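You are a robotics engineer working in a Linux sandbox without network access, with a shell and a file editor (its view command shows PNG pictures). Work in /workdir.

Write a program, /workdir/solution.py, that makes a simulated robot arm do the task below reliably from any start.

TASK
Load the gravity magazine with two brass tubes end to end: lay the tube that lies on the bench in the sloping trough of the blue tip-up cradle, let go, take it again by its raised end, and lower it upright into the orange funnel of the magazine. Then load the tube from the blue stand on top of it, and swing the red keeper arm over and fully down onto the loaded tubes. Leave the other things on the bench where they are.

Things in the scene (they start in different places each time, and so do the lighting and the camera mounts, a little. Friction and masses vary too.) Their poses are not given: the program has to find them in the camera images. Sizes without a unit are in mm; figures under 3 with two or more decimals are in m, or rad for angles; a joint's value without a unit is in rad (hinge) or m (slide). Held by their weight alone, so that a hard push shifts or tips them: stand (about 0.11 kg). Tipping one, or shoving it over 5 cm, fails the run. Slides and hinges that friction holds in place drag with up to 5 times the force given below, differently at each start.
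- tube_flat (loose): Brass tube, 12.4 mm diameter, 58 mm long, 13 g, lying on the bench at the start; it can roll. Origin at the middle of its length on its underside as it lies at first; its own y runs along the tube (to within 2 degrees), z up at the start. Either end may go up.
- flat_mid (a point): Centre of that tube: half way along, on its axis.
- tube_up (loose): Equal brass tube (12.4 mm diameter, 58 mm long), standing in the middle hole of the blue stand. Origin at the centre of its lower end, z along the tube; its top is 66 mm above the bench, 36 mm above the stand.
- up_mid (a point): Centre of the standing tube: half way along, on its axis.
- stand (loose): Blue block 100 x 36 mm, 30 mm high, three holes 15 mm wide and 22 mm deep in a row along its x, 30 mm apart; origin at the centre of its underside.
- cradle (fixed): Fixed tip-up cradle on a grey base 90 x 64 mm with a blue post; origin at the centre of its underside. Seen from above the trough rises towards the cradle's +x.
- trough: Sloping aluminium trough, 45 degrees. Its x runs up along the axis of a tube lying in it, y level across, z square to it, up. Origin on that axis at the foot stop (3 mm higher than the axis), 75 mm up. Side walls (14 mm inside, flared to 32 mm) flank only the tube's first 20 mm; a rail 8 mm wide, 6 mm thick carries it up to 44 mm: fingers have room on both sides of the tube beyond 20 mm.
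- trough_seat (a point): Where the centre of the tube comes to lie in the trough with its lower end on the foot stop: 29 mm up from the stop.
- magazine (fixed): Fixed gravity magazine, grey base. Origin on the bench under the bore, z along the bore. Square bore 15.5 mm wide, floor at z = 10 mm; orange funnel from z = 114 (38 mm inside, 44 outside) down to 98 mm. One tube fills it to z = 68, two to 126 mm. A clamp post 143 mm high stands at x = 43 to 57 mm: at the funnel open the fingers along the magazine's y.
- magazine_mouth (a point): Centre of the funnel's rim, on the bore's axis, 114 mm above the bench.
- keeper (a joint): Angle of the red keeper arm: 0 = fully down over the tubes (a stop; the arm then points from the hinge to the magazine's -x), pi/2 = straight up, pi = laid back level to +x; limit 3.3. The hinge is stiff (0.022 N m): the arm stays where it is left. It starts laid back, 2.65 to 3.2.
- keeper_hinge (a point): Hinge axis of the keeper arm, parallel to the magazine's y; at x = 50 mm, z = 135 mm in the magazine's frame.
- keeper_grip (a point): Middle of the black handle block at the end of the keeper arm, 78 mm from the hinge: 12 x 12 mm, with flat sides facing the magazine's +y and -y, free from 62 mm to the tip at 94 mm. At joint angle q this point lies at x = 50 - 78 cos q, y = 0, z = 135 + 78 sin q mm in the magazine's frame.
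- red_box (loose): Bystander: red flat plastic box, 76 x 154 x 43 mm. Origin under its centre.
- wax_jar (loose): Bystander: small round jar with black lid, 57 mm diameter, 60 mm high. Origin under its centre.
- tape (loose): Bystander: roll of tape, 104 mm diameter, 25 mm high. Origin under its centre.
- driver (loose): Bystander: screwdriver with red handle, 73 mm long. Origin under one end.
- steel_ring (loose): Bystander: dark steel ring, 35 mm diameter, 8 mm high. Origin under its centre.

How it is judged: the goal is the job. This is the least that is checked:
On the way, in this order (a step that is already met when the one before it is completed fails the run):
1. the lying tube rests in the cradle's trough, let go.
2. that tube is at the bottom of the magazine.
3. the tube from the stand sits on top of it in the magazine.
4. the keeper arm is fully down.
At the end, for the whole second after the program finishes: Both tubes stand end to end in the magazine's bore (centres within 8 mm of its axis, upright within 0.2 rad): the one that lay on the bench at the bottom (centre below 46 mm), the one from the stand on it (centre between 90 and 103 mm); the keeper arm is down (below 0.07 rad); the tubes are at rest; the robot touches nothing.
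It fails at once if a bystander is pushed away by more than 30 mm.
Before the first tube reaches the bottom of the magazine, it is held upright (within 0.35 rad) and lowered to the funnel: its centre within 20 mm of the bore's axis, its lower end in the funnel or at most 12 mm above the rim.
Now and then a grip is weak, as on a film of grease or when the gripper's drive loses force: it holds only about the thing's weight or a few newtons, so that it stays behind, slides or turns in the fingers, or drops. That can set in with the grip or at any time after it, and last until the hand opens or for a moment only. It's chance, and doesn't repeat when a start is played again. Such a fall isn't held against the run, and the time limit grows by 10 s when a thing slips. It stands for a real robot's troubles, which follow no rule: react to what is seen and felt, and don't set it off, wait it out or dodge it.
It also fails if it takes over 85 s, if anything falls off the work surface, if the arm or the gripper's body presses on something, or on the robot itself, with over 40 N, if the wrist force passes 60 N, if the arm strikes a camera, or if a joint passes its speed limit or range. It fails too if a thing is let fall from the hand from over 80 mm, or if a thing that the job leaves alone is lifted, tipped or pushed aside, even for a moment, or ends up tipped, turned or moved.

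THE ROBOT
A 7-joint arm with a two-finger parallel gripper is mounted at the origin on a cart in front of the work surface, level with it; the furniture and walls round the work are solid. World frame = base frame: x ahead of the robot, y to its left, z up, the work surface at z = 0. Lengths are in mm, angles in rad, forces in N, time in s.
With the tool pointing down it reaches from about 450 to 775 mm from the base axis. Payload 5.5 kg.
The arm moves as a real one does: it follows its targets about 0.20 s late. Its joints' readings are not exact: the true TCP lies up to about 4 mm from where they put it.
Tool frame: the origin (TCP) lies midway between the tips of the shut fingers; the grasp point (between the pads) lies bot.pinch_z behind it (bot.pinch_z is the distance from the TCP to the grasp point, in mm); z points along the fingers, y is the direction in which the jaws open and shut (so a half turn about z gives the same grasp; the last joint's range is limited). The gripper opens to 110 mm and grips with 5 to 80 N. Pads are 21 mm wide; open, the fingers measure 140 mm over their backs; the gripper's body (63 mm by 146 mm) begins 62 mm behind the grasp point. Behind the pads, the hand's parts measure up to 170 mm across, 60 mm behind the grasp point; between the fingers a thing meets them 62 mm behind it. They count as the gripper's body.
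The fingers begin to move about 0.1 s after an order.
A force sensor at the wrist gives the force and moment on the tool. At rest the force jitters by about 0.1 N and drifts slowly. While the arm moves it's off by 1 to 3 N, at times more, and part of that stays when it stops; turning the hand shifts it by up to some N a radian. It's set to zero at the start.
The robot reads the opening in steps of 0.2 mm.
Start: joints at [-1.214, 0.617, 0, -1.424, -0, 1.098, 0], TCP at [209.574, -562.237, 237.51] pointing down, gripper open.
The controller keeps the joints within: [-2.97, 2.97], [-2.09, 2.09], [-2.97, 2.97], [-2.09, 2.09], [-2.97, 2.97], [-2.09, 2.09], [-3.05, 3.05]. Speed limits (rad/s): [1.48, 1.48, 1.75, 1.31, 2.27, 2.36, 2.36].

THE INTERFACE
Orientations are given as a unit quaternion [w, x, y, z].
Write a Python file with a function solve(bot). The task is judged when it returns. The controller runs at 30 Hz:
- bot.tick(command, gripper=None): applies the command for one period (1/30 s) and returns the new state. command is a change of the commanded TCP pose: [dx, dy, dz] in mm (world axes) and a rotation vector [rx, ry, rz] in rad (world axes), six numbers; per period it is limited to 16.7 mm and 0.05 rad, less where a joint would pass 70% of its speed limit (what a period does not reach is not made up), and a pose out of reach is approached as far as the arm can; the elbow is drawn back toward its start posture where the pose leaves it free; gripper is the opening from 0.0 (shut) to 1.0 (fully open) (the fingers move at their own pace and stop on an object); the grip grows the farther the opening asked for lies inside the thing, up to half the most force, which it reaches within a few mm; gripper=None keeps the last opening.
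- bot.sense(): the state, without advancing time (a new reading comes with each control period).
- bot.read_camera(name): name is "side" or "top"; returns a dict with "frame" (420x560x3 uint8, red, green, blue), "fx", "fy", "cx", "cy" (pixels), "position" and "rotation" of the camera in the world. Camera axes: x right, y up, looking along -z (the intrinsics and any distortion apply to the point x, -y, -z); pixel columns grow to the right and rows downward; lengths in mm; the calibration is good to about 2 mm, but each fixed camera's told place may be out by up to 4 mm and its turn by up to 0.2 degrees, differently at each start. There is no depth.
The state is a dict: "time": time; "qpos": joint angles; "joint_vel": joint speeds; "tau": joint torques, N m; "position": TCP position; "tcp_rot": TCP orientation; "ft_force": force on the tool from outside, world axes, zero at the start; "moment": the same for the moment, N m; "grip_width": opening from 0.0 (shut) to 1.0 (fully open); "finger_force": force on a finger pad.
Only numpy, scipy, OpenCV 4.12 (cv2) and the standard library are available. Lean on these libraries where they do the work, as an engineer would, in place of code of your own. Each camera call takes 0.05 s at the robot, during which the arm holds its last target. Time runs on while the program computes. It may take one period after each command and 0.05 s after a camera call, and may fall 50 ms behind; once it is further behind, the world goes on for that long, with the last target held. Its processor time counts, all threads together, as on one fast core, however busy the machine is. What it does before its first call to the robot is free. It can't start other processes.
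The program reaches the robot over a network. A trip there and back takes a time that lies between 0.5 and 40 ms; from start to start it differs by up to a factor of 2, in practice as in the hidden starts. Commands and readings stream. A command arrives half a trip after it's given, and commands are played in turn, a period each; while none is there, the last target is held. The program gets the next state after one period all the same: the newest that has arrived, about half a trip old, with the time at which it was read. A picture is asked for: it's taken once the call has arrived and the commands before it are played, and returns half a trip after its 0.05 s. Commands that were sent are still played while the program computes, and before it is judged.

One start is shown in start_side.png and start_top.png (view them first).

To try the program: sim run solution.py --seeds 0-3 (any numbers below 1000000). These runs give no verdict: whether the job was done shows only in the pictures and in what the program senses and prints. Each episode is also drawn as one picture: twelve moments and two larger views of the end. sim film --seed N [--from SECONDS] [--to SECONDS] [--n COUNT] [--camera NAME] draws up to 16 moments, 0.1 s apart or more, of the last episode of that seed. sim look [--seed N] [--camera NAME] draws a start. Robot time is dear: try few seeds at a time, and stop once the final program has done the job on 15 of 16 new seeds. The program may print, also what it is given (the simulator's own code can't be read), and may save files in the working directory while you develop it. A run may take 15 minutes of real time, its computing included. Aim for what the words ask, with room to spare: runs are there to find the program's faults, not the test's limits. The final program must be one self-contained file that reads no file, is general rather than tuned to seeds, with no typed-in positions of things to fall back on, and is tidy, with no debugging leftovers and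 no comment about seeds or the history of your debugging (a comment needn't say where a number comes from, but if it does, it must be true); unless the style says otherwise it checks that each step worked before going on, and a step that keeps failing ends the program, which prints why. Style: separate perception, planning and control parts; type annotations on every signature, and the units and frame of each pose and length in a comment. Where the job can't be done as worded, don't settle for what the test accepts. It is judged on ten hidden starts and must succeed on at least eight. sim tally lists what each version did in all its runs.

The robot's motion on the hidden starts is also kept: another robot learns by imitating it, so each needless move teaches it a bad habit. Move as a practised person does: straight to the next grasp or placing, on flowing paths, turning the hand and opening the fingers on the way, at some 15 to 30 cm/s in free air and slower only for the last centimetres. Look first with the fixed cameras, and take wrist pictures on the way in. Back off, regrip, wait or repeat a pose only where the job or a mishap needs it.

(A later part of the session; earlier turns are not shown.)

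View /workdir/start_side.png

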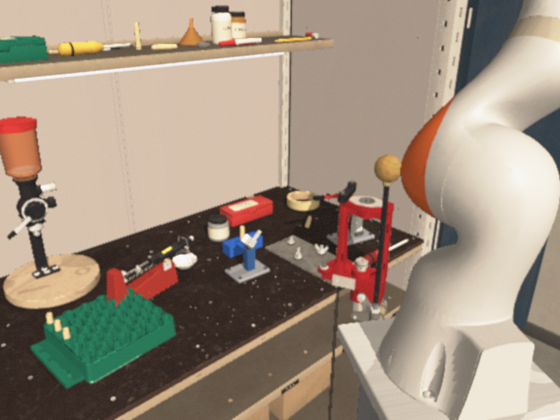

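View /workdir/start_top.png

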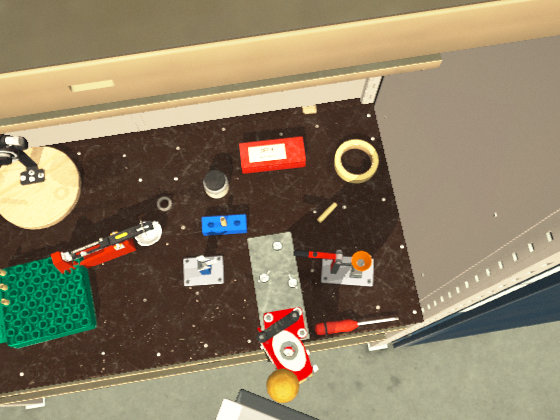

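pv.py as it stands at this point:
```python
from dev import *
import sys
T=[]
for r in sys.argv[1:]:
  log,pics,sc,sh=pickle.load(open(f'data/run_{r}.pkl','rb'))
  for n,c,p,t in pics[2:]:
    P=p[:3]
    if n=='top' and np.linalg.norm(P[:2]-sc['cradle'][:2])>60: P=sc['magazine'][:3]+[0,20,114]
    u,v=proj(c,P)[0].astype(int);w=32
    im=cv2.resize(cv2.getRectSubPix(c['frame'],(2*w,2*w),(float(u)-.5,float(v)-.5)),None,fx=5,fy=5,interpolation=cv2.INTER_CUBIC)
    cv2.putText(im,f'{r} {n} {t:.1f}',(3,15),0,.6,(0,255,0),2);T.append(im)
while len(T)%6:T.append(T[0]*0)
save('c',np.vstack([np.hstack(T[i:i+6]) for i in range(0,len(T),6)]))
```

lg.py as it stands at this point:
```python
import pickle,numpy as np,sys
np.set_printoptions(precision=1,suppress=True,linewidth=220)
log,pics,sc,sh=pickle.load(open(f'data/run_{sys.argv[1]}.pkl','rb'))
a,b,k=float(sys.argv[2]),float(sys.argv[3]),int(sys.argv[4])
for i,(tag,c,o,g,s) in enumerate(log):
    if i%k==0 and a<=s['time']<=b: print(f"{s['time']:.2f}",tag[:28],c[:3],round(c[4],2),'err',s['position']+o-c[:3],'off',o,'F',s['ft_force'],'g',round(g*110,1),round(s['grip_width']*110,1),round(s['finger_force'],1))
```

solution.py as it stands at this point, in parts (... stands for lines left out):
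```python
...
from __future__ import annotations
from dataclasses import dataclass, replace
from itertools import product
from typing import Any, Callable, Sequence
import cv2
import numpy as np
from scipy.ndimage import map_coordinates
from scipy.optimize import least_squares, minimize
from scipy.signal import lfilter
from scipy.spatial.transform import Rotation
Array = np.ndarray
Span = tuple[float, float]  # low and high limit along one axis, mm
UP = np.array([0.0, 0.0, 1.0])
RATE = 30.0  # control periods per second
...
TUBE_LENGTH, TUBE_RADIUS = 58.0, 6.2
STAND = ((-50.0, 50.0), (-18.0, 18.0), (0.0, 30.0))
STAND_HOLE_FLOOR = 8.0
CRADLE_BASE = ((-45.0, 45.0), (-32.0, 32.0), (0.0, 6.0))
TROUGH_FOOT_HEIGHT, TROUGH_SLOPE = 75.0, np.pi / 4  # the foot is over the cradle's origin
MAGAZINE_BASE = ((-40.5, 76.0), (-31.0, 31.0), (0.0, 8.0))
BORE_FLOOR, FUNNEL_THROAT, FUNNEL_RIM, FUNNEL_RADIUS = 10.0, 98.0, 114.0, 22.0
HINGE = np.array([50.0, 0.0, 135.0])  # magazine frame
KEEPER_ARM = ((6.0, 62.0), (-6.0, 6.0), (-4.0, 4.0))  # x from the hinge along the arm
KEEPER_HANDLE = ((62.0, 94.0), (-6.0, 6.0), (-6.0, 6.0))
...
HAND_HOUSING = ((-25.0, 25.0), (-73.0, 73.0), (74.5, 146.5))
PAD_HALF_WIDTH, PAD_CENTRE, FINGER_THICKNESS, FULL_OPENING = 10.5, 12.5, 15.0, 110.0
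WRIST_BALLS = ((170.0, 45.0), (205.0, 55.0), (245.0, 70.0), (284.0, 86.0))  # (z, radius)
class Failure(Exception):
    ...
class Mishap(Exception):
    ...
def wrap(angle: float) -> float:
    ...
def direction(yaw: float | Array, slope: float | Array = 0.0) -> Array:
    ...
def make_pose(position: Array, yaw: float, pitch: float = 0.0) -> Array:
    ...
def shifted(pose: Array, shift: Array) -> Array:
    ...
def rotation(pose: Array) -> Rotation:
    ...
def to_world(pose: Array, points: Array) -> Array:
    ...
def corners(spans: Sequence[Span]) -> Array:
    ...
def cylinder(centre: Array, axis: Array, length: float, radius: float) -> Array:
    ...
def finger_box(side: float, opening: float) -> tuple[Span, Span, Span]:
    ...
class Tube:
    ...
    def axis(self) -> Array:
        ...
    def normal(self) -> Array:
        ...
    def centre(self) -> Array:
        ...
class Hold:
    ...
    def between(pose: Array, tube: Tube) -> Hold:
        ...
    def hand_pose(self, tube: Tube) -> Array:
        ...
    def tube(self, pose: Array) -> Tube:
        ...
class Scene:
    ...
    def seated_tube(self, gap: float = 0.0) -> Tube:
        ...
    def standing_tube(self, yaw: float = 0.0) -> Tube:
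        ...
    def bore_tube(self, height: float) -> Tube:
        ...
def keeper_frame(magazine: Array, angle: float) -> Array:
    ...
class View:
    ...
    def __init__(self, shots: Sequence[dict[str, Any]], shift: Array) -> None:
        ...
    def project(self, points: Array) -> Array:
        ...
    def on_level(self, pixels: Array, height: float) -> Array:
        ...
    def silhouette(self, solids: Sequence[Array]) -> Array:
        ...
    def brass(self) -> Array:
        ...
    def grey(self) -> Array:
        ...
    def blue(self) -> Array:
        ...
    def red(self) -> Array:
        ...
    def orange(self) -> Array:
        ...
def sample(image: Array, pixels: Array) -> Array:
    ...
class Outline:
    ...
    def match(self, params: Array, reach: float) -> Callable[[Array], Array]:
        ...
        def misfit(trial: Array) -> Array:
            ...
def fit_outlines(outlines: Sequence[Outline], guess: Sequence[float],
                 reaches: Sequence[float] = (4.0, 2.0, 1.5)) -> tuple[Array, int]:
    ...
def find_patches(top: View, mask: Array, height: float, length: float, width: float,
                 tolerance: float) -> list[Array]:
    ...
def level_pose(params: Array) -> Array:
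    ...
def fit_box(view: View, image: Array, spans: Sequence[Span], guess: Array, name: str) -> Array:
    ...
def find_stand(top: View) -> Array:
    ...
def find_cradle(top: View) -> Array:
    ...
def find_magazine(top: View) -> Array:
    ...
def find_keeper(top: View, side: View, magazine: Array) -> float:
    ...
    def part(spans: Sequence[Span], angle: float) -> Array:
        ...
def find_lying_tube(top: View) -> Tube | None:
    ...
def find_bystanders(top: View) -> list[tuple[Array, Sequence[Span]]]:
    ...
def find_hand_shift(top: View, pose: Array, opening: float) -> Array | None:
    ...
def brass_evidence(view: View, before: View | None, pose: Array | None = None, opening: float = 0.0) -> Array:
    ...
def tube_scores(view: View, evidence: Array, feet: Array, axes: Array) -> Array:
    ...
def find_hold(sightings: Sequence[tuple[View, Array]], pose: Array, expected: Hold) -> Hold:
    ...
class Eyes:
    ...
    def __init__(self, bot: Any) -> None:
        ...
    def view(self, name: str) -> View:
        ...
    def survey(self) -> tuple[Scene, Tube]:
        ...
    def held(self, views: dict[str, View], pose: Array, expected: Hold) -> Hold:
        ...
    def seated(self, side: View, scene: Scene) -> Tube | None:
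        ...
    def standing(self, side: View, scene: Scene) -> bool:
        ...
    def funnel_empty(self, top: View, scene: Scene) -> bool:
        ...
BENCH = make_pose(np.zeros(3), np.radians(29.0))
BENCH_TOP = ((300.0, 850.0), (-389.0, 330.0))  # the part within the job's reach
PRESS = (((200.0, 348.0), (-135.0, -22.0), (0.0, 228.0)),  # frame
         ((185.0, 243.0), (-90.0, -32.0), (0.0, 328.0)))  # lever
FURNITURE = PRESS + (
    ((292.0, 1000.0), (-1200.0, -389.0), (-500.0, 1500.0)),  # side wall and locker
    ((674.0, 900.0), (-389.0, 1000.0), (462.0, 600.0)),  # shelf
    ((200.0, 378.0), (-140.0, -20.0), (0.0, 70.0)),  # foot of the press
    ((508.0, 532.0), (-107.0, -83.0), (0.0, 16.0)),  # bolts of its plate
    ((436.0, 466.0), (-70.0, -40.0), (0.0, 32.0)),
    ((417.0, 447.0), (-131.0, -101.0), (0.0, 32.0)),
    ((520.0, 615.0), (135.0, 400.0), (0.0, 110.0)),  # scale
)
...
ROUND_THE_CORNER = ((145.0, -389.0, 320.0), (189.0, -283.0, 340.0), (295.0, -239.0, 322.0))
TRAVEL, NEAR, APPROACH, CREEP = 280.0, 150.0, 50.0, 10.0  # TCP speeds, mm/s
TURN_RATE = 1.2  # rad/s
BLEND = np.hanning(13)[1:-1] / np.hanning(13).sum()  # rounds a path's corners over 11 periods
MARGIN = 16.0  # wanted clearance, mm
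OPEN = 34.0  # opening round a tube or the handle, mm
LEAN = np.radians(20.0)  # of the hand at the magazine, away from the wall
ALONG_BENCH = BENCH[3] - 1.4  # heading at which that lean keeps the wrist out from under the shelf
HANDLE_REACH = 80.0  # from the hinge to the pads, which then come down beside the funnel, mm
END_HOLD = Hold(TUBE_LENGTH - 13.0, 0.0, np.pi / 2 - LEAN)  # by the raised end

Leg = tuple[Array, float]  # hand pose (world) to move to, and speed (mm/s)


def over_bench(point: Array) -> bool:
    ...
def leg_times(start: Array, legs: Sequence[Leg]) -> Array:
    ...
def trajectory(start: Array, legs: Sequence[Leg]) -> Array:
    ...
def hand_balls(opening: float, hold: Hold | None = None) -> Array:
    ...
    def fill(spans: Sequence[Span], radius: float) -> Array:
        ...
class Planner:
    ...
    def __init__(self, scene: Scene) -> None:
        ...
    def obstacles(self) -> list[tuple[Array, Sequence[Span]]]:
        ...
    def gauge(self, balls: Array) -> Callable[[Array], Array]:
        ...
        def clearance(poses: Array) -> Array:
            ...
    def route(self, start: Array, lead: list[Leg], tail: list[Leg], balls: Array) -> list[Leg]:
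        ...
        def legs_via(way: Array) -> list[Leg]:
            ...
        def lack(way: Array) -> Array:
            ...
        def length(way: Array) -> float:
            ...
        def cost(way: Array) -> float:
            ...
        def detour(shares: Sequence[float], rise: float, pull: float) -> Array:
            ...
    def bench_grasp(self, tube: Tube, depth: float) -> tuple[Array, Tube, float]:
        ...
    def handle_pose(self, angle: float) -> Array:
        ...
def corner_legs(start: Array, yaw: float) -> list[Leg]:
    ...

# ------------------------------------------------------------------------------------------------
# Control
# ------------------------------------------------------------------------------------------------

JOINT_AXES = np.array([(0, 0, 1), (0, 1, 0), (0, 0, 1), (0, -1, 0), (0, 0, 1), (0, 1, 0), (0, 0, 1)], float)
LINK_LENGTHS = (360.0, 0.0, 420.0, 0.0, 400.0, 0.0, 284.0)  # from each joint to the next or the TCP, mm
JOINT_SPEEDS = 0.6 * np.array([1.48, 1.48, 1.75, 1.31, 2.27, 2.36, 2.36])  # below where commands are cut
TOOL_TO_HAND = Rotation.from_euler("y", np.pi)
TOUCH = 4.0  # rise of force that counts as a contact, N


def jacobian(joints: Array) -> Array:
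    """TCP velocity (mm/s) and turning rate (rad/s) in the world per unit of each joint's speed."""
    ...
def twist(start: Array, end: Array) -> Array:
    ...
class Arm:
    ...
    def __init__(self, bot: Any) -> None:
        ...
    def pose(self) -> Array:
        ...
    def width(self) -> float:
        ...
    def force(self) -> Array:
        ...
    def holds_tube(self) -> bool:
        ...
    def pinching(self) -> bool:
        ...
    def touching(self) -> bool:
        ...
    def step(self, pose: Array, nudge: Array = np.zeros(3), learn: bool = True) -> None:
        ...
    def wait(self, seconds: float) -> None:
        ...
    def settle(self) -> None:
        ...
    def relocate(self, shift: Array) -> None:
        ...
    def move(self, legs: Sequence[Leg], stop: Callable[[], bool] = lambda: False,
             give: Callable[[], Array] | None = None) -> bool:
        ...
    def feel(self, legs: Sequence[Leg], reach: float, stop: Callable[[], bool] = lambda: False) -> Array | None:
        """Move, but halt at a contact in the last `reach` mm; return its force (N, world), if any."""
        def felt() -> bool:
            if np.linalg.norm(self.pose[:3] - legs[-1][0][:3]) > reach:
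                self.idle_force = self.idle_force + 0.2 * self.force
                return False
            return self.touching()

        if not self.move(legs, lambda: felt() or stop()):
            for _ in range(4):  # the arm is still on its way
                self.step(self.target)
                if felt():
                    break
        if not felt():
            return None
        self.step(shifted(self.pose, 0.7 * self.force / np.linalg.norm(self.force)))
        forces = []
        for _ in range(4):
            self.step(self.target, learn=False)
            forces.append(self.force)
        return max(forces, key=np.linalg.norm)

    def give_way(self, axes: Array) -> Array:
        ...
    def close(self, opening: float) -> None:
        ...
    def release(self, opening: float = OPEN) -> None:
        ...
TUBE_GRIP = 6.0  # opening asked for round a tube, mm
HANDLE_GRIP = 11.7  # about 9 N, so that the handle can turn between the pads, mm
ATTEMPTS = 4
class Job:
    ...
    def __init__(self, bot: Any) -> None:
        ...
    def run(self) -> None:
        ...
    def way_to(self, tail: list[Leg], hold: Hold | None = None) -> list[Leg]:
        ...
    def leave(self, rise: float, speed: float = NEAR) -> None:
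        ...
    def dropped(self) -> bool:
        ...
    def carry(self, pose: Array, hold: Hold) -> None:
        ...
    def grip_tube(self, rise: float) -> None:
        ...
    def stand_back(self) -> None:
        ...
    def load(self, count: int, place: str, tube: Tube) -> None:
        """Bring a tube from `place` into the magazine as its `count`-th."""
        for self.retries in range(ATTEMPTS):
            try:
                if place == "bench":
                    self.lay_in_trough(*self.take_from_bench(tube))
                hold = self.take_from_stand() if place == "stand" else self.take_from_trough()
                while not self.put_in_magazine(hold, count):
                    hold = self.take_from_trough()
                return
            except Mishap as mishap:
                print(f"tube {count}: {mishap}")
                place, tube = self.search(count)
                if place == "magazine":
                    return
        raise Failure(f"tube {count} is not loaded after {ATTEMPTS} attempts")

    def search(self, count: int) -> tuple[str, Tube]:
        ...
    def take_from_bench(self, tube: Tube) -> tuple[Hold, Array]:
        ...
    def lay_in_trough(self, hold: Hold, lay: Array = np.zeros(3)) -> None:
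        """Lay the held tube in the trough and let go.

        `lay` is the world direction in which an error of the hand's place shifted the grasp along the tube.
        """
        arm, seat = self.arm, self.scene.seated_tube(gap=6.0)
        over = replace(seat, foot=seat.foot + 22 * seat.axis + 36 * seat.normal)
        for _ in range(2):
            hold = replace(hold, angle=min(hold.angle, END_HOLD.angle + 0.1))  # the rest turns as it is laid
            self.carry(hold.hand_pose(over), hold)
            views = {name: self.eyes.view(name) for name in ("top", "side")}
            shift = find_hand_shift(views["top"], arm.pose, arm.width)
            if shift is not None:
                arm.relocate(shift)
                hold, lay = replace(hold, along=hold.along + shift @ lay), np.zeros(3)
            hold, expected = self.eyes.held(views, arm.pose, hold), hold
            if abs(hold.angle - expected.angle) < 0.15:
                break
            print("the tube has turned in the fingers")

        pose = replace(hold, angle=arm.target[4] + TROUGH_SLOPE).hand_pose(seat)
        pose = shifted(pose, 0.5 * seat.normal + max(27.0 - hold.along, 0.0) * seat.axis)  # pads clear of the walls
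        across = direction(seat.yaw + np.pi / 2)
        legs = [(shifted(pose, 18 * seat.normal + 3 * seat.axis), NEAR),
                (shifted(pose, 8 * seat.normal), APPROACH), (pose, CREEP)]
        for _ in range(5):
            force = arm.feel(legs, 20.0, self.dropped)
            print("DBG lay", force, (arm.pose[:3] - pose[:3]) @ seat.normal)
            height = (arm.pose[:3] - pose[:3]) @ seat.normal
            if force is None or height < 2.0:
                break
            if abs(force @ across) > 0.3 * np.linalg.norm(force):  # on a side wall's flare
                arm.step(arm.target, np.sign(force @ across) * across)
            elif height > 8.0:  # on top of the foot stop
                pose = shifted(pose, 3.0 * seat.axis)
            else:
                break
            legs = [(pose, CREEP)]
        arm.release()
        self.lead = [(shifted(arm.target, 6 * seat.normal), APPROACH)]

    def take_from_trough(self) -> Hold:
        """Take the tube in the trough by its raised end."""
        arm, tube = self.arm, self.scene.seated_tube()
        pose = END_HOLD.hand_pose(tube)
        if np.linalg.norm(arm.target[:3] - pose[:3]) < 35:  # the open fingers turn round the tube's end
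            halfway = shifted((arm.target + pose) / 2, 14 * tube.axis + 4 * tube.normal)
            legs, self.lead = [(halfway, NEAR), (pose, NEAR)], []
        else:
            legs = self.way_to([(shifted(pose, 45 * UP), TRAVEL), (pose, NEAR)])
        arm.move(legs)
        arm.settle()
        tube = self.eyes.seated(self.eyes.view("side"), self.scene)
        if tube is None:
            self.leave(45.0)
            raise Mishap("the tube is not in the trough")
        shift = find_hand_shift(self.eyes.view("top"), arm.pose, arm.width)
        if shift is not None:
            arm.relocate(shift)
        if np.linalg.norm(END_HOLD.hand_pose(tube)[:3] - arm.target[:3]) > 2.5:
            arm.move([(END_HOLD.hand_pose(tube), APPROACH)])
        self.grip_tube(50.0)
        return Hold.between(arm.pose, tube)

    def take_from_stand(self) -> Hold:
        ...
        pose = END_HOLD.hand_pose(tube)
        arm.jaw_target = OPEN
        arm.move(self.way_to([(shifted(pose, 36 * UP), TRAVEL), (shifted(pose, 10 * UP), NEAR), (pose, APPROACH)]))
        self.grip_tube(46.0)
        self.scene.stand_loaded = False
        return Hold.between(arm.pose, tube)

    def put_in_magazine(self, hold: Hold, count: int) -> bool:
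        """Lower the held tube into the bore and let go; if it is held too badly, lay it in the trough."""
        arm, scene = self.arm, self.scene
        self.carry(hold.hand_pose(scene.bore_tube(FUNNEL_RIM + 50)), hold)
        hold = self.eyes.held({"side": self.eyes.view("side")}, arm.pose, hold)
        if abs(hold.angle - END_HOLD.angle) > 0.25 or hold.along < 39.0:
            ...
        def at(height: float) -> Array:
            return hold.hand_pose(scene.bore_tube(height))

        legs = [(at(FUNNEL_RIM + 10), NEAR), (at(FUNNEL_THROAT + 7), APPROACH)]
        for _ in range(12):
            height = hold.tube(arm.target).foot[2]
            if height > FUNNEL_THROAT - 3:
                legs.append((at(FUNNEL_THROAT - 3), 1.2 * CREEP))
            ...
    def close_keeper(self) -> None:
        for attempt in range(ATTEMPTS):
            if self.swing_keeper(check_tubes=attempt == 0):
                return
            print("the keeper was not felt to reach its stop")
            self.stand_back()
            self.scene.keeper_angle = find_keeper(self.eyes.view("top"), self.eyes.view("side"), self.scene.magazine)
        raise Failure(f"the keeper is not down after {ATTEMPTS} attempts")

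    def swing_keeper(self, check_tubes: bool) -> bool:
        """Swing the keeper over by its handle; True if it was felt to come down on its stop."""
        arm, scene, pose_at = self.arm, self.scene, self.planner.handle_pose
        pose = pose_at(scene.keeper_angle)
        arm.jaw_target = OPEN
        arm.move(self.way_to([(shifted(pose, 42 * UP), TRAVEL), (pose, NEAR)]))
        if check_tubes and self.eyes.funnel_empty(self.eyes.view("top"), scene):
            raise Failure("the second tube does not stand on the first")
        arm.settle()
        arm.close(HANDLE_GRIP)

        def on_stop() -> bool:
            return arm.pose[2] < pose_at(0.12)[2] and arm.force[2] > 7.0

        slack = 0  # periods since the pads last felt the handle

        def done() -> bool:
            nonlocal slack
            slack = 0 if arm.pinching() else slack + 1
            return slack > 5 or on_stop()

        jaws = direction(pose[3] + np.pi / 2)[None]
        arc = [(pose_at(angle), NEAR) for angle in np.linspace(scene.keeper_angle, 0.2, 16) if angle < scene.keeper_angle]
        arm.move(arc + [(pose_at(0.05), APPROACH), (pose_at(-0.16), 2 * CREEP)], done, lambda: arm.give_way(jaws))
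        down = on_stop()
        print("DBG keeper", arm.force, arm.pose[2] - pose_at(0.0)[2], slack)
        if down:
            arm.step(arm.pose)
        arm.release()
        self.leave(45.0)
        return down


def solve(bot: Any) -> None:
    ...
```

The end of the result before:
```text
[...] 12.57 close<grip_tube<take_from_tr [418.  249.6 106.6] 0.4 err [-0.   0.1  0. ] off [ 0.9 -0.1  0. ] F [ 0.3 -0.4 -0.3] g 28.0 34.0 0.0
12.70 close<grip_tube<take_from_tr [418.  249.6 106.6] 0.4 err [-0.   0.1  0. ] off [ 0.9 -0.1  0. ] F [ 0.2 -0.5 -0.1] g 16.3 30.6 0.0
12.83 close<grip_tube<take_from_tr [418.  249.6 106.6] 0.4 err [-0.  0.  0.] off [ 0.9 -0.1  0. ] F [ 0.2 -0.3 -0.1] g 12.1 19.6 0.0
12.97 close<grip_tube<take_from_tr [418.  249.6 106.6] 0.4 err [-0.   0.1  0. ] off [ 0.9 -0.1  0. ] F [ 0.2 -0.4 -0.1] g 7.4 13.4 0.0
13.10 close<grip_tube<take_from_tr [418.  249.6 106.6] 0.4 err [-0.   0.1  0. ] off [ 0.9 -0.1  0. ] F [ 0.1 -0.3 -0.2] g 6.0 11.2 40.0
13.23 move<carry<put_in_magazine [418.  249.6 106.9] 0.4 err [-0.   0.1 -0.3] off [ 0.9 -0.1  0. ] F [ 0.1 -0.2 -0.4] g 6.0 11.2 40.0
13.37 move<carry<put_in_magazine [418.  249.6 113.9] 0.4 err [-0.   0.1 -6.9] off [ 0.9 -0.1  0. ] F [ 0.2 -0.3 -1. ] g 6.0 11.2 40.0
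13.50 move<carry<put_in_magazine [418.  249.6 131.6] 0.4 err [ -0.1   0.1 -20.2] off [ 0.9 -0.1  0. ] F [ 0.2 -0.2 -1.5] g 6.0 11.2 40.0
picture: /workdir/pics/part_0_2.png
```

```bash
cd /workdir; cat > ed.py <<'E'
s=open('solution.py').read()
def rep(a,b):
    global s
    assert s.count(a)==1,a
    s=s.replace(a,b)
def between(a,b,new):
    global s
    i=s.index(a);j=s.index(b,i);s=s[:i]+new+s[j:]
def done(): open('solution.py','w').write(s)
E
cat ed.py - > e1.py <<'E'
rep("HANDLE_REACH = 80.0","HANDLE_REACH = 82.0")
rep("JOINT_SPEEDS = 0.6 *","JOINT_SPEEDS = 0.53 *")
rep("""        self.step(shifted(self.pose, 0.7 * self.force / np.linalg.norm(self.force)))
        forces = []
""","""        forces = [self.force]
        self.step(shifted(self.pose, 0.7 * self.force / np.linalg.norm(self.force)))
""")
rep("""            arm.relocate(shift)
        if np.linalg.norm(END""","""            arm.relocate(shift / 2)  # the mean of this sighting and the last
        if np.linalg.norm(END""")
rep("""            if height > FUNNEL_THROAT - 3:
                legs.append((at(FUNNEL_THROAT - 3), 1.2 * CREEP))""","""            if height > FUNNEL_THROAT - 4:
                legs.append((at(FUNNEL_THROAT - 4), 1.3 * CREEP))""")
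rep("        pose = pose_at(scene.keeper_angle)\n","""        start = scene.keeper_angle + 0.018 * scene.keeper_angle  # the handle creeps back by this as it turns in the pads
        pose = pose_at(start)
""")
rep("np.linspace(scene.keeper_angle, 0.2, 16) if angle < scene.keeper_angle]","np.linspace(start, 0.2, 16) if angle < start]")
done()
E
python3 e1.py
cat > mk.py <<'E'
import sys
# name: (function on the call stack, ticks after it starts, duration, forced opening mm)
S={'stay_bench':('carry',0,0,14,13.5),'drop1':('carry',0,32,10,15),'turn1':('carry',0,14,12,12.385),'turn2':('put_in_magazine',0,12,8,12.385),
'stay_trough':('put_in_magazine',0,0,22,13.5),'drop1b':('put_in_magazine',0,26,10,15),'stay_stand':('put_in_magazine',1,0,22,13.5),'drop2':('put_in_magazine',1,24,10,15),'keeper':('swing_keeper',0,95,25,13.5),'funnel1':('put_in_magazine',0,110,10,15)}
n=sys.argv[1];f,occ,t0,dur,op=S[n]
if len(sys.argv)>2: op=float(sys.argv[2])
print(f'''
_T={{'occ':-1,'in':False,'k':0}}
def _tamper(s,tags,g):
    i={f!r} in tags
    if i and not _T['in']: _T['occ']+=1
    _T['in']=i
    if _T['occ']>={occ}:
        _T['k']+=1
        if _T['k']=={t0}+1: print('TAMPER {n}')
        if {t0}<_T['k']<={t0+dur}: return max(g,{op}/110)
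    return g
''')
E
cat > tt.sh <<'E'
# usage: tt.sh name seed [opening]
python3 mk.py $1 $3 > tmp_$1.py; cat solution.py rec_tail.py tmp_$1.py > dev_$1.py; sim run dev_$1.py --seeds $2 | sed 's/Hold(along=//g;s/above=//g;s/angle=//g' | sed -E 's/([0-9]\.[0-9]{2})[0-9]+/\1/g'
E
sh tt.sh stay_bench 5; sh tt.sh drop1 6; sh tt.sh turn1 7; sh tt.sh keeper 8
```

```text
seed 5: ran (44.76 s, 0.06 s of it while the program computed)
  peaks (forces smoothed over 0.04 s; joint_speed as a share of its limit): {'wrist_N': 20.82, 'joint_speed': 0.67}
  printed:
    [5.8] TAMPER stay_bench
    [6.5] tube 1: the tube slipped out of the hand
    [6.8] DBG seated [-1. -1. -1. -1. -1. -1. -1. -1.]
    [9.5] DBG seated [-0.99 -0.99 -0.99 -0.99 -0.99 -1.   -1.   -1.  ]
    [18.7] DBG hand shift [-2.34 -1.06] 103
    [18.7] DBG hold (40.30), (-4.7), (0.0)) (38.30), (-6.0), (0.06)) 0.68 0.68
    [20.7] DBG lay [-2.72  2.79  5.86] 0.47
    [23.2] DBG seated [0.92 0.88 0.82 0.75 0.69 0.62 0.55 0.49]
    [23.2] DBG hand shift [-0.07 -1.15] 79
    [26.1] DBG hold (45.11), (-0.38), (1.21)) (43.11), (0.0), (1.21)) 0.22 0.22
    [28.9] DBG insert None 77.54
    [34.2] DBG hold (45.02), (0.01), (1.22)) (47.02), (0.0), (1.22)) 0.24 0.24
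    [36.0] DBG insert [ 0.1  -0.79  5.48] 96.63
    [37.5] DBG insert None 77.68
    [39.1] DBG funnel [203 198] [ 3 28]
    [42.2] DBG keeper [-3.64 10.97 15.46] 0.04 0
    [43.4] both tubes are loaded and the keeper is down
    /workdir/data/run_196.40.pkl
seed 5 drawn, picture: /workdir/pics/film_37_5.png
1 run
seed 6: ran (16.12 s, 0.07 s of it while the program computed)
  peaks (forces smoothed over 0.04 s; joint_speed as a share of its limit): {'wrist_N': 2.94, 'joint_speed': 0.6}
  printed:
    [7.0] TAMPER drop1
    [7.5] tube 1: the tube slipped out of the hand
    [7.8] DBG seated [-1. -1. -1. -1. -1. -1. -1. -1.]
    [10.1] DBG seated [-1. -1. -1. -1. -1. -1. -1. -1.]
    [14.8] stopped: tube 1 is not to be seen at rest anywhere
    /workdir/data/run_205.06.pkl
seed 6 drawn, picture: /workdir/pics/film_38_6.png
1 run
seed 7: ran (43.77 s)
  peaks (forces smoothed over 0.04 s; joint_speed as a share of its limit): {'wrist_N': 16.94, 'joint_speed': 0.67}
  printed:
    [6.3] TAMPER turn1
    [6.9] tube 1: the tube slipped out of the hand
    [7.1] DBG seated [-1. -1. -1. -1. -1. -1. -1. -1.]
    [9.6] DBG seated [-1. -1. -1. -1. -1. -1. -1. -1.]
    [18.9] DBG hand shift [-2.06 -0.41] 140
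    [18.9] DBG hold (36.14), (-4.7), (0.0)) (36.14), (-6.0), (0.06)) 0.75 0.75
    [20.7] DBG lay None 0.21
    [23.1] DBG seated [0.92 0.89 0.84 0.77 0.71 0.64 0.58 0.52]
    [23.1] DBG hand shift [ 1.04 -0.34] 78
    [25.9] DBG hold (45.16), (-0.39), (1.21)) (43.16), (0.0), (1.21)) 0.15 0.15
    [28.6] DBG insert None 77.27
    [33.9] DBG hold (44.83), (0.05), (1.21)) (44.83), (0.0), (1.21)) 0.14 0.16
    [36.6] DBG insert None 77.71
    [38.1] DBG funnel [207 197] [ 2 24]
    [41.2] DBG keeper [-3.19  4.33 14.7 ] -1.29 0
    [42.4] both tubes are loaded and the keeper is down
    /workdir/data/run_222.65.pkl
seed 7 drawn, picture: /workdir/pics/film_39_7.png
1 run
seed 8: ran (39.04 s, 0.07 s of it while the program computed)
  peaks (forces smoothed over 0.04 s; joint_speed as a share of its limit): {'wrist_N': 21.36, 'joint_speed': 0.69}
  printed:
    [8.1] DBG hand shift [-2.52 -0.22] 161
    [8.1] DBG hold (38.50), (-1.51), (-0.20)) (34.50), (-2.0), (-0.13)) 0.85 0.82
    [10.1] DBG lay [-2.5   3.81  6.19] 0.46
    [12.7] DBG seated [0.87 0.83 0.78 0.72 0.66 0.62 0.57 0.51]
    [12.7] DBG hand shift [-0.47 -1.85] 78
    [15.5] DBG hold (45.80), (-0.55), (1.20)) (45.80), (0.0), (1.20)) 0.38 0.38
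    [18.3] DBG insert None 77.15
    [23.3] DBG hold (45.02), (0.01), (1.22)) (47.02), (0.0), (1.22)) 0.39 0.4
    [26.0] DBG insert None 77.59
    [27.7] DBG funnel [197 193] [14 34]
    [29.6] TAMPER keeper
    [29.9] DBG keeper [-0.39 -0.2   0.75] 75.57 6
    [30.1] the keeper was not felt to reach its stop
    [36.5] DBG keeper [-8.2  13.04 14.28] 2.69 0
    [37.7] both tubes are loaded and the keeper is down
    /workdir/data/run_195.31.pkl
seed 8 drawn, picture: /workdir/pics/film_40_8.png
1 run
```

View /workdir/pics/film_38_6.png

```bash
cd /workdir; python3 pv.py 222.65 196.40 195.31; python3 lg.py 195.31 34 37 3
```

View /workdir/pics/c.png

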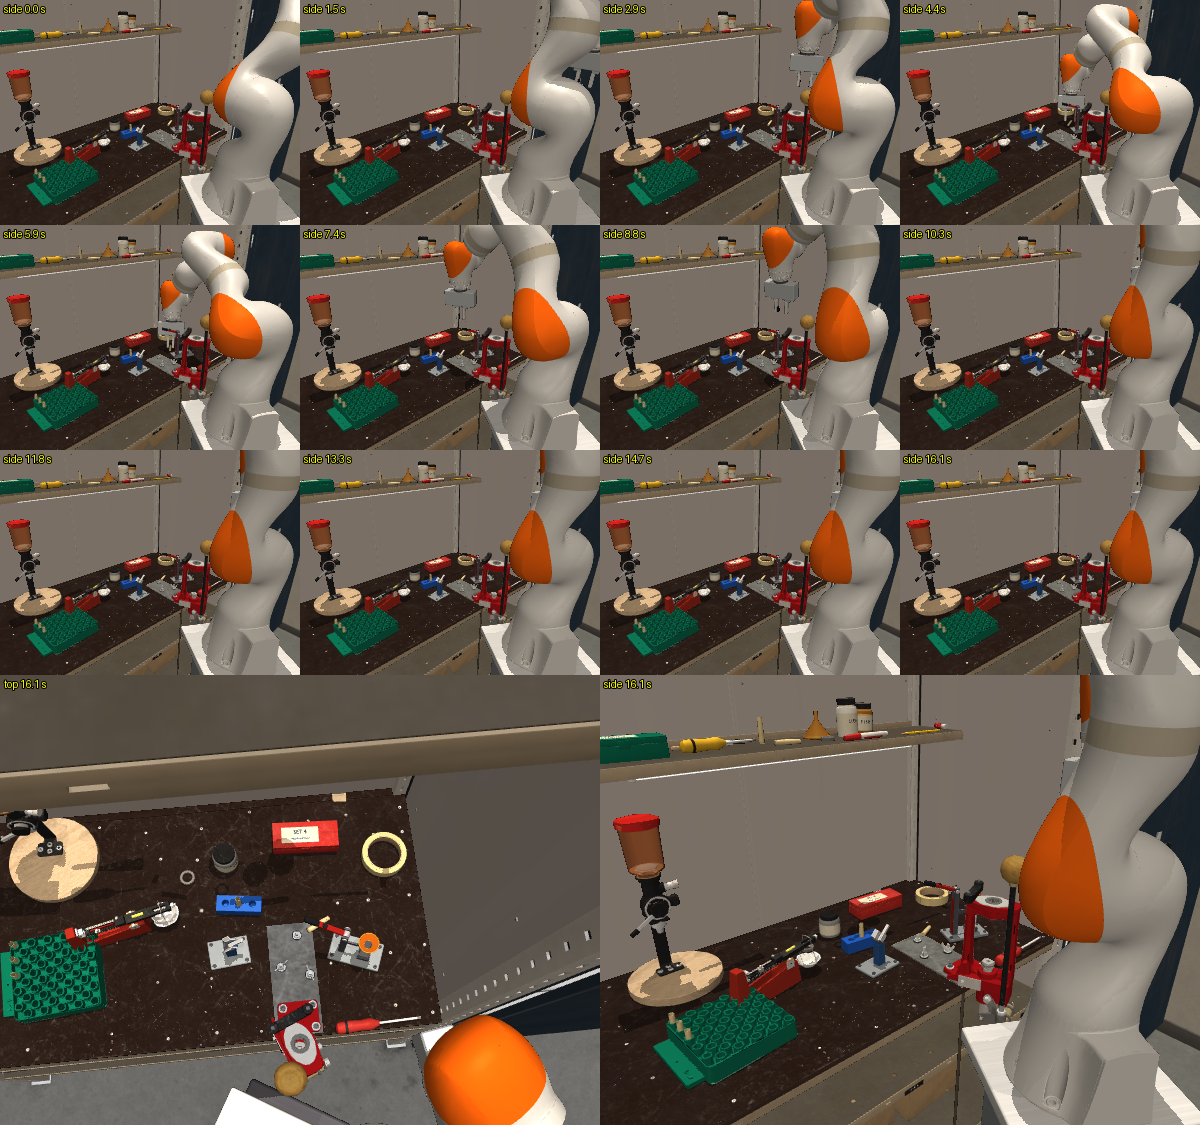

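```text
34.00 move<swing_keeper<close_keep [477.5  69.4 210.1] -0.35 err [-3.8 -5.7 25.7] off [-3.2 -1.4  0. ] F [1.1 1.2 1.2] g 34.0 34.0 0.0
34.10 move<swing_keeper<close_keep [477.5  69.4 205.6] -0.35 err [-1.3 -2.1 17.2] off [-3.2 -1.4  0. ] F [ 0.  -0.2 -0.4] g 34.0 34.0 0.0
34.20 settle<swing_keeper<close_ke [477.5  69.4 205.1] -0.35 err [-0.5 -0.8  8.2] off [-3.2 -1.4  0. ] F [ 0.1  0.6 -0.9] g 34.0 34.0 0.0
34.30 settle<swing_keeper<close_ke [477.5  69.4 205.1] -0.35 err [-0.2 -0.3  3.3] off [-3.2 -1.4  0. ] F [ 0.3  0.8 -0.3] g 34.0 34.0 0.0
34.40 settle<swing_keeper<close_ke [477.5  69.4 205.1] -0.35 err [-0.1 -0.1  1.2] off [-3.2 -1.4  0. ] F [-0.   0.4  0.1] g 34.0 34.0 0.0
34.50 close<swing_keeper<close_kee [477.5  69.4 205.1] -0.35 err [-0.  -0.   0.4] off [-3.2 -1.4  0. ] F [0.1 0.7 0.5] g 31.0 34.0 0.0
34.60 close<swing_keeper<close_kee [477.5  69.4 205.1] -0.35 err [-0.   0.   0.2] off [-3.2 -1.4  0. ] F [0.1 0.7 0.4] g 22.0 34.0 0.0
34.70 close<swing_keeper<close_kee [477.5  69.4 205.1] -0.35 err [0.  0.  0.1] off [-3.2 -1.4  0. ] F [-0.   0.7  0.3] g 14.8 28.2 0.0
34.80 close<swing_keeper<close_kee [477.5  69.4 205.1] -0.35 err [-0.  0.  0.] off [-3.2 -1.4  0. ] F [0.1 0.6 0.3] g 12.1 19.6 0.0
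34.90 close<swing_keeper<close_kee [477.5  69.4 205.1] -0.35 err [0. 0. 0.] off [-3.2 -1.4  0. ] F [0.1 0.6 0.2] g 11.7 14.4 0.0
35.00 move<swing_keeper<close_keep [477.5  69.4 205.1] -0.35 err [0.1 0.1 0. ] off [-3.2 -1.4  0. ] F [ 3.2  1.4 -1. ] g 11.7 12.1 1.5
35.10 move<swing_keeper<close_keep [477.9  68.5 205.1] -0.35 err [-0.2  1.   0. ] off [-3.3 -1.4  0. ] F [ 3.3  1.4 -1.4] g 11.7 11.9 9.7
35.20 move<swing_keeper<close_keep [480.6  62.8 204.8] -0.35 err [-2.8  6.5  0.4] off [-3.3 -1.4  0. ] F [ 1.5  3.3 -0.2] g 11.7 11.9 9.5
35.30 move<swing_keeper<close_keep [486.   51.5 203.1] -0.35 err [-7.1 15.6  2. ] off [-3.3 -1.4  0. ] F [-0.2  3.8  4. ] g 11.7 11.9 9.2
35.40 move<swing_keeper<close_keep [492.1  38.7 199. ] -0.35 err [-10.   22.    5.4] off [-3.3 -1.4  0. ] F [-0.8  3.2  5.3] g 11.7 11.9 9.1
35.50 move<swing_keeper<close_keep [497.7  26.6 192.4] -0.35 err [-11.   24.    9.8] off [-3.3 -1.4  0. ] F [-0.4  2.5  2.8] g 11.7 11.9 9.2
35.60 move<swing_keeper<close_keep [502.8  15.9 183.5] -0.35 err [-10.7  23.3  14.4] off [-3.3 -1.4  0. ] F [-0.7  2.2  1. ] g 11.7 11.9 9.2
35.70 move<swing_keeper<close_keep [507.1   6.8 172.6] -0.35 err [-9.6 21.1 18.7] off [-3.3 -1.4  0. ] F [-1.9  3.5 -1.1] g 11.7 11.9 9.2
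35.80 move<swing_keeper<close_keep [510.5  -0.3 160. ] -0.35 err [-8.1 17.8 22.6] off [-3.3 -1.4  0. ] F [-0.6  3.8 -0.3] g 11.7 11.9 9.3
35.90 move<swing_keeper<close_keep [512.8  -5.1 147.4] -0.35 err [-6.2 13.8 24.6] off [-3.3 -1.4  0. ] F [-1.6  4.6 -1.1] g 11.7 11.9 9.4
36.00 move<swing_keeper<close_keep [513.9  -7.5 137.9] -0.35 err [-4.   9.2 22.1] off [-3.3 -1.4  0. ] F [-3.3  6.7 -1.2] g 11.7 11.9 9.5
36.10 move<swing_keeper<close_keep [514.3  -8.3 132.1] -0.35 err [-2.3  5.4 16.7] off [-3.3 -1.4  0. ] F [-4.8 10.  -1.8] g 11.7 11.9 9.5
36.20 move<swing_keeper<close_keep [514.5  -8.7 128. ] -0.35 err [-1.3  3.2 11.8] off [-3.3 -1.4  0. ] F [-5.8 13.1 -0.6] g 11.7 11.9 9.6
36.30 move<swing_keeper<close_keep [514.5  -8.8 125.3] -0.35 err [-0.7  2.   8.2] off [-3.3 -1.4  0. ] F [-6.1 13.5  0.6] g 11.7 11.9 9.6
36.40 move<swing_keeper<close_keep [514.5  -8.7 123.2] -0.35 err [-0.3  1.3  5.8] off [-3.3 -1.4  0. ] F [-6.  13.7  1.2] g 11.7 11.9 9.7
36.50 move<swing_keeper<close_keep [514.4  -8.6 121.2] -0.35 err [-0.1  0.9  4.7] off [-3.3 -1.4  0. ] F [-7.9 13.7 14.3] g 11.7 11.9 10.2
36.60 release<swing_keeper<close_k [514.3  -7.7 125.9] -0.35 err [ 0.3 -0.4 -2.1] off [-3.3 -1.4  0. ] F [-5.3  6.1 19.6] g 17.7 11.9 10.5
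36.70 release<swing_keeper<close_k [514.3  -7.7 125.9] -0.35 err [ 0.2 -0.4 -1.8] off [-3.3 -1.4  0. ] F [-0.4  0.1 -0.4] g 26.7 13.0 0.0
36.80 move<main [514.3  -7.7 125.9] -0.35 err [ 0.1 -0.2 -0.9] off [-3.3 -1.4  0. ] F [0.2 0.3 0.5] g 34.0 20.5 0.0
36.90 move<main [514.3  -7.7 126.9] -0.35 err [ 0.  -0.1 -1.3] off [-3.3 -1.4  0. ] F [-0.1  0.3  0.6] g 34.0 29.2 0.0
37.00 move<main [514.3  -7.7 133.3] -0.35 err [-0.  -0.  -7.1] off [-3.3 -1.4  0. ] F [-0.1  0.1  0.1] g 34.0 33.3 0.0
```

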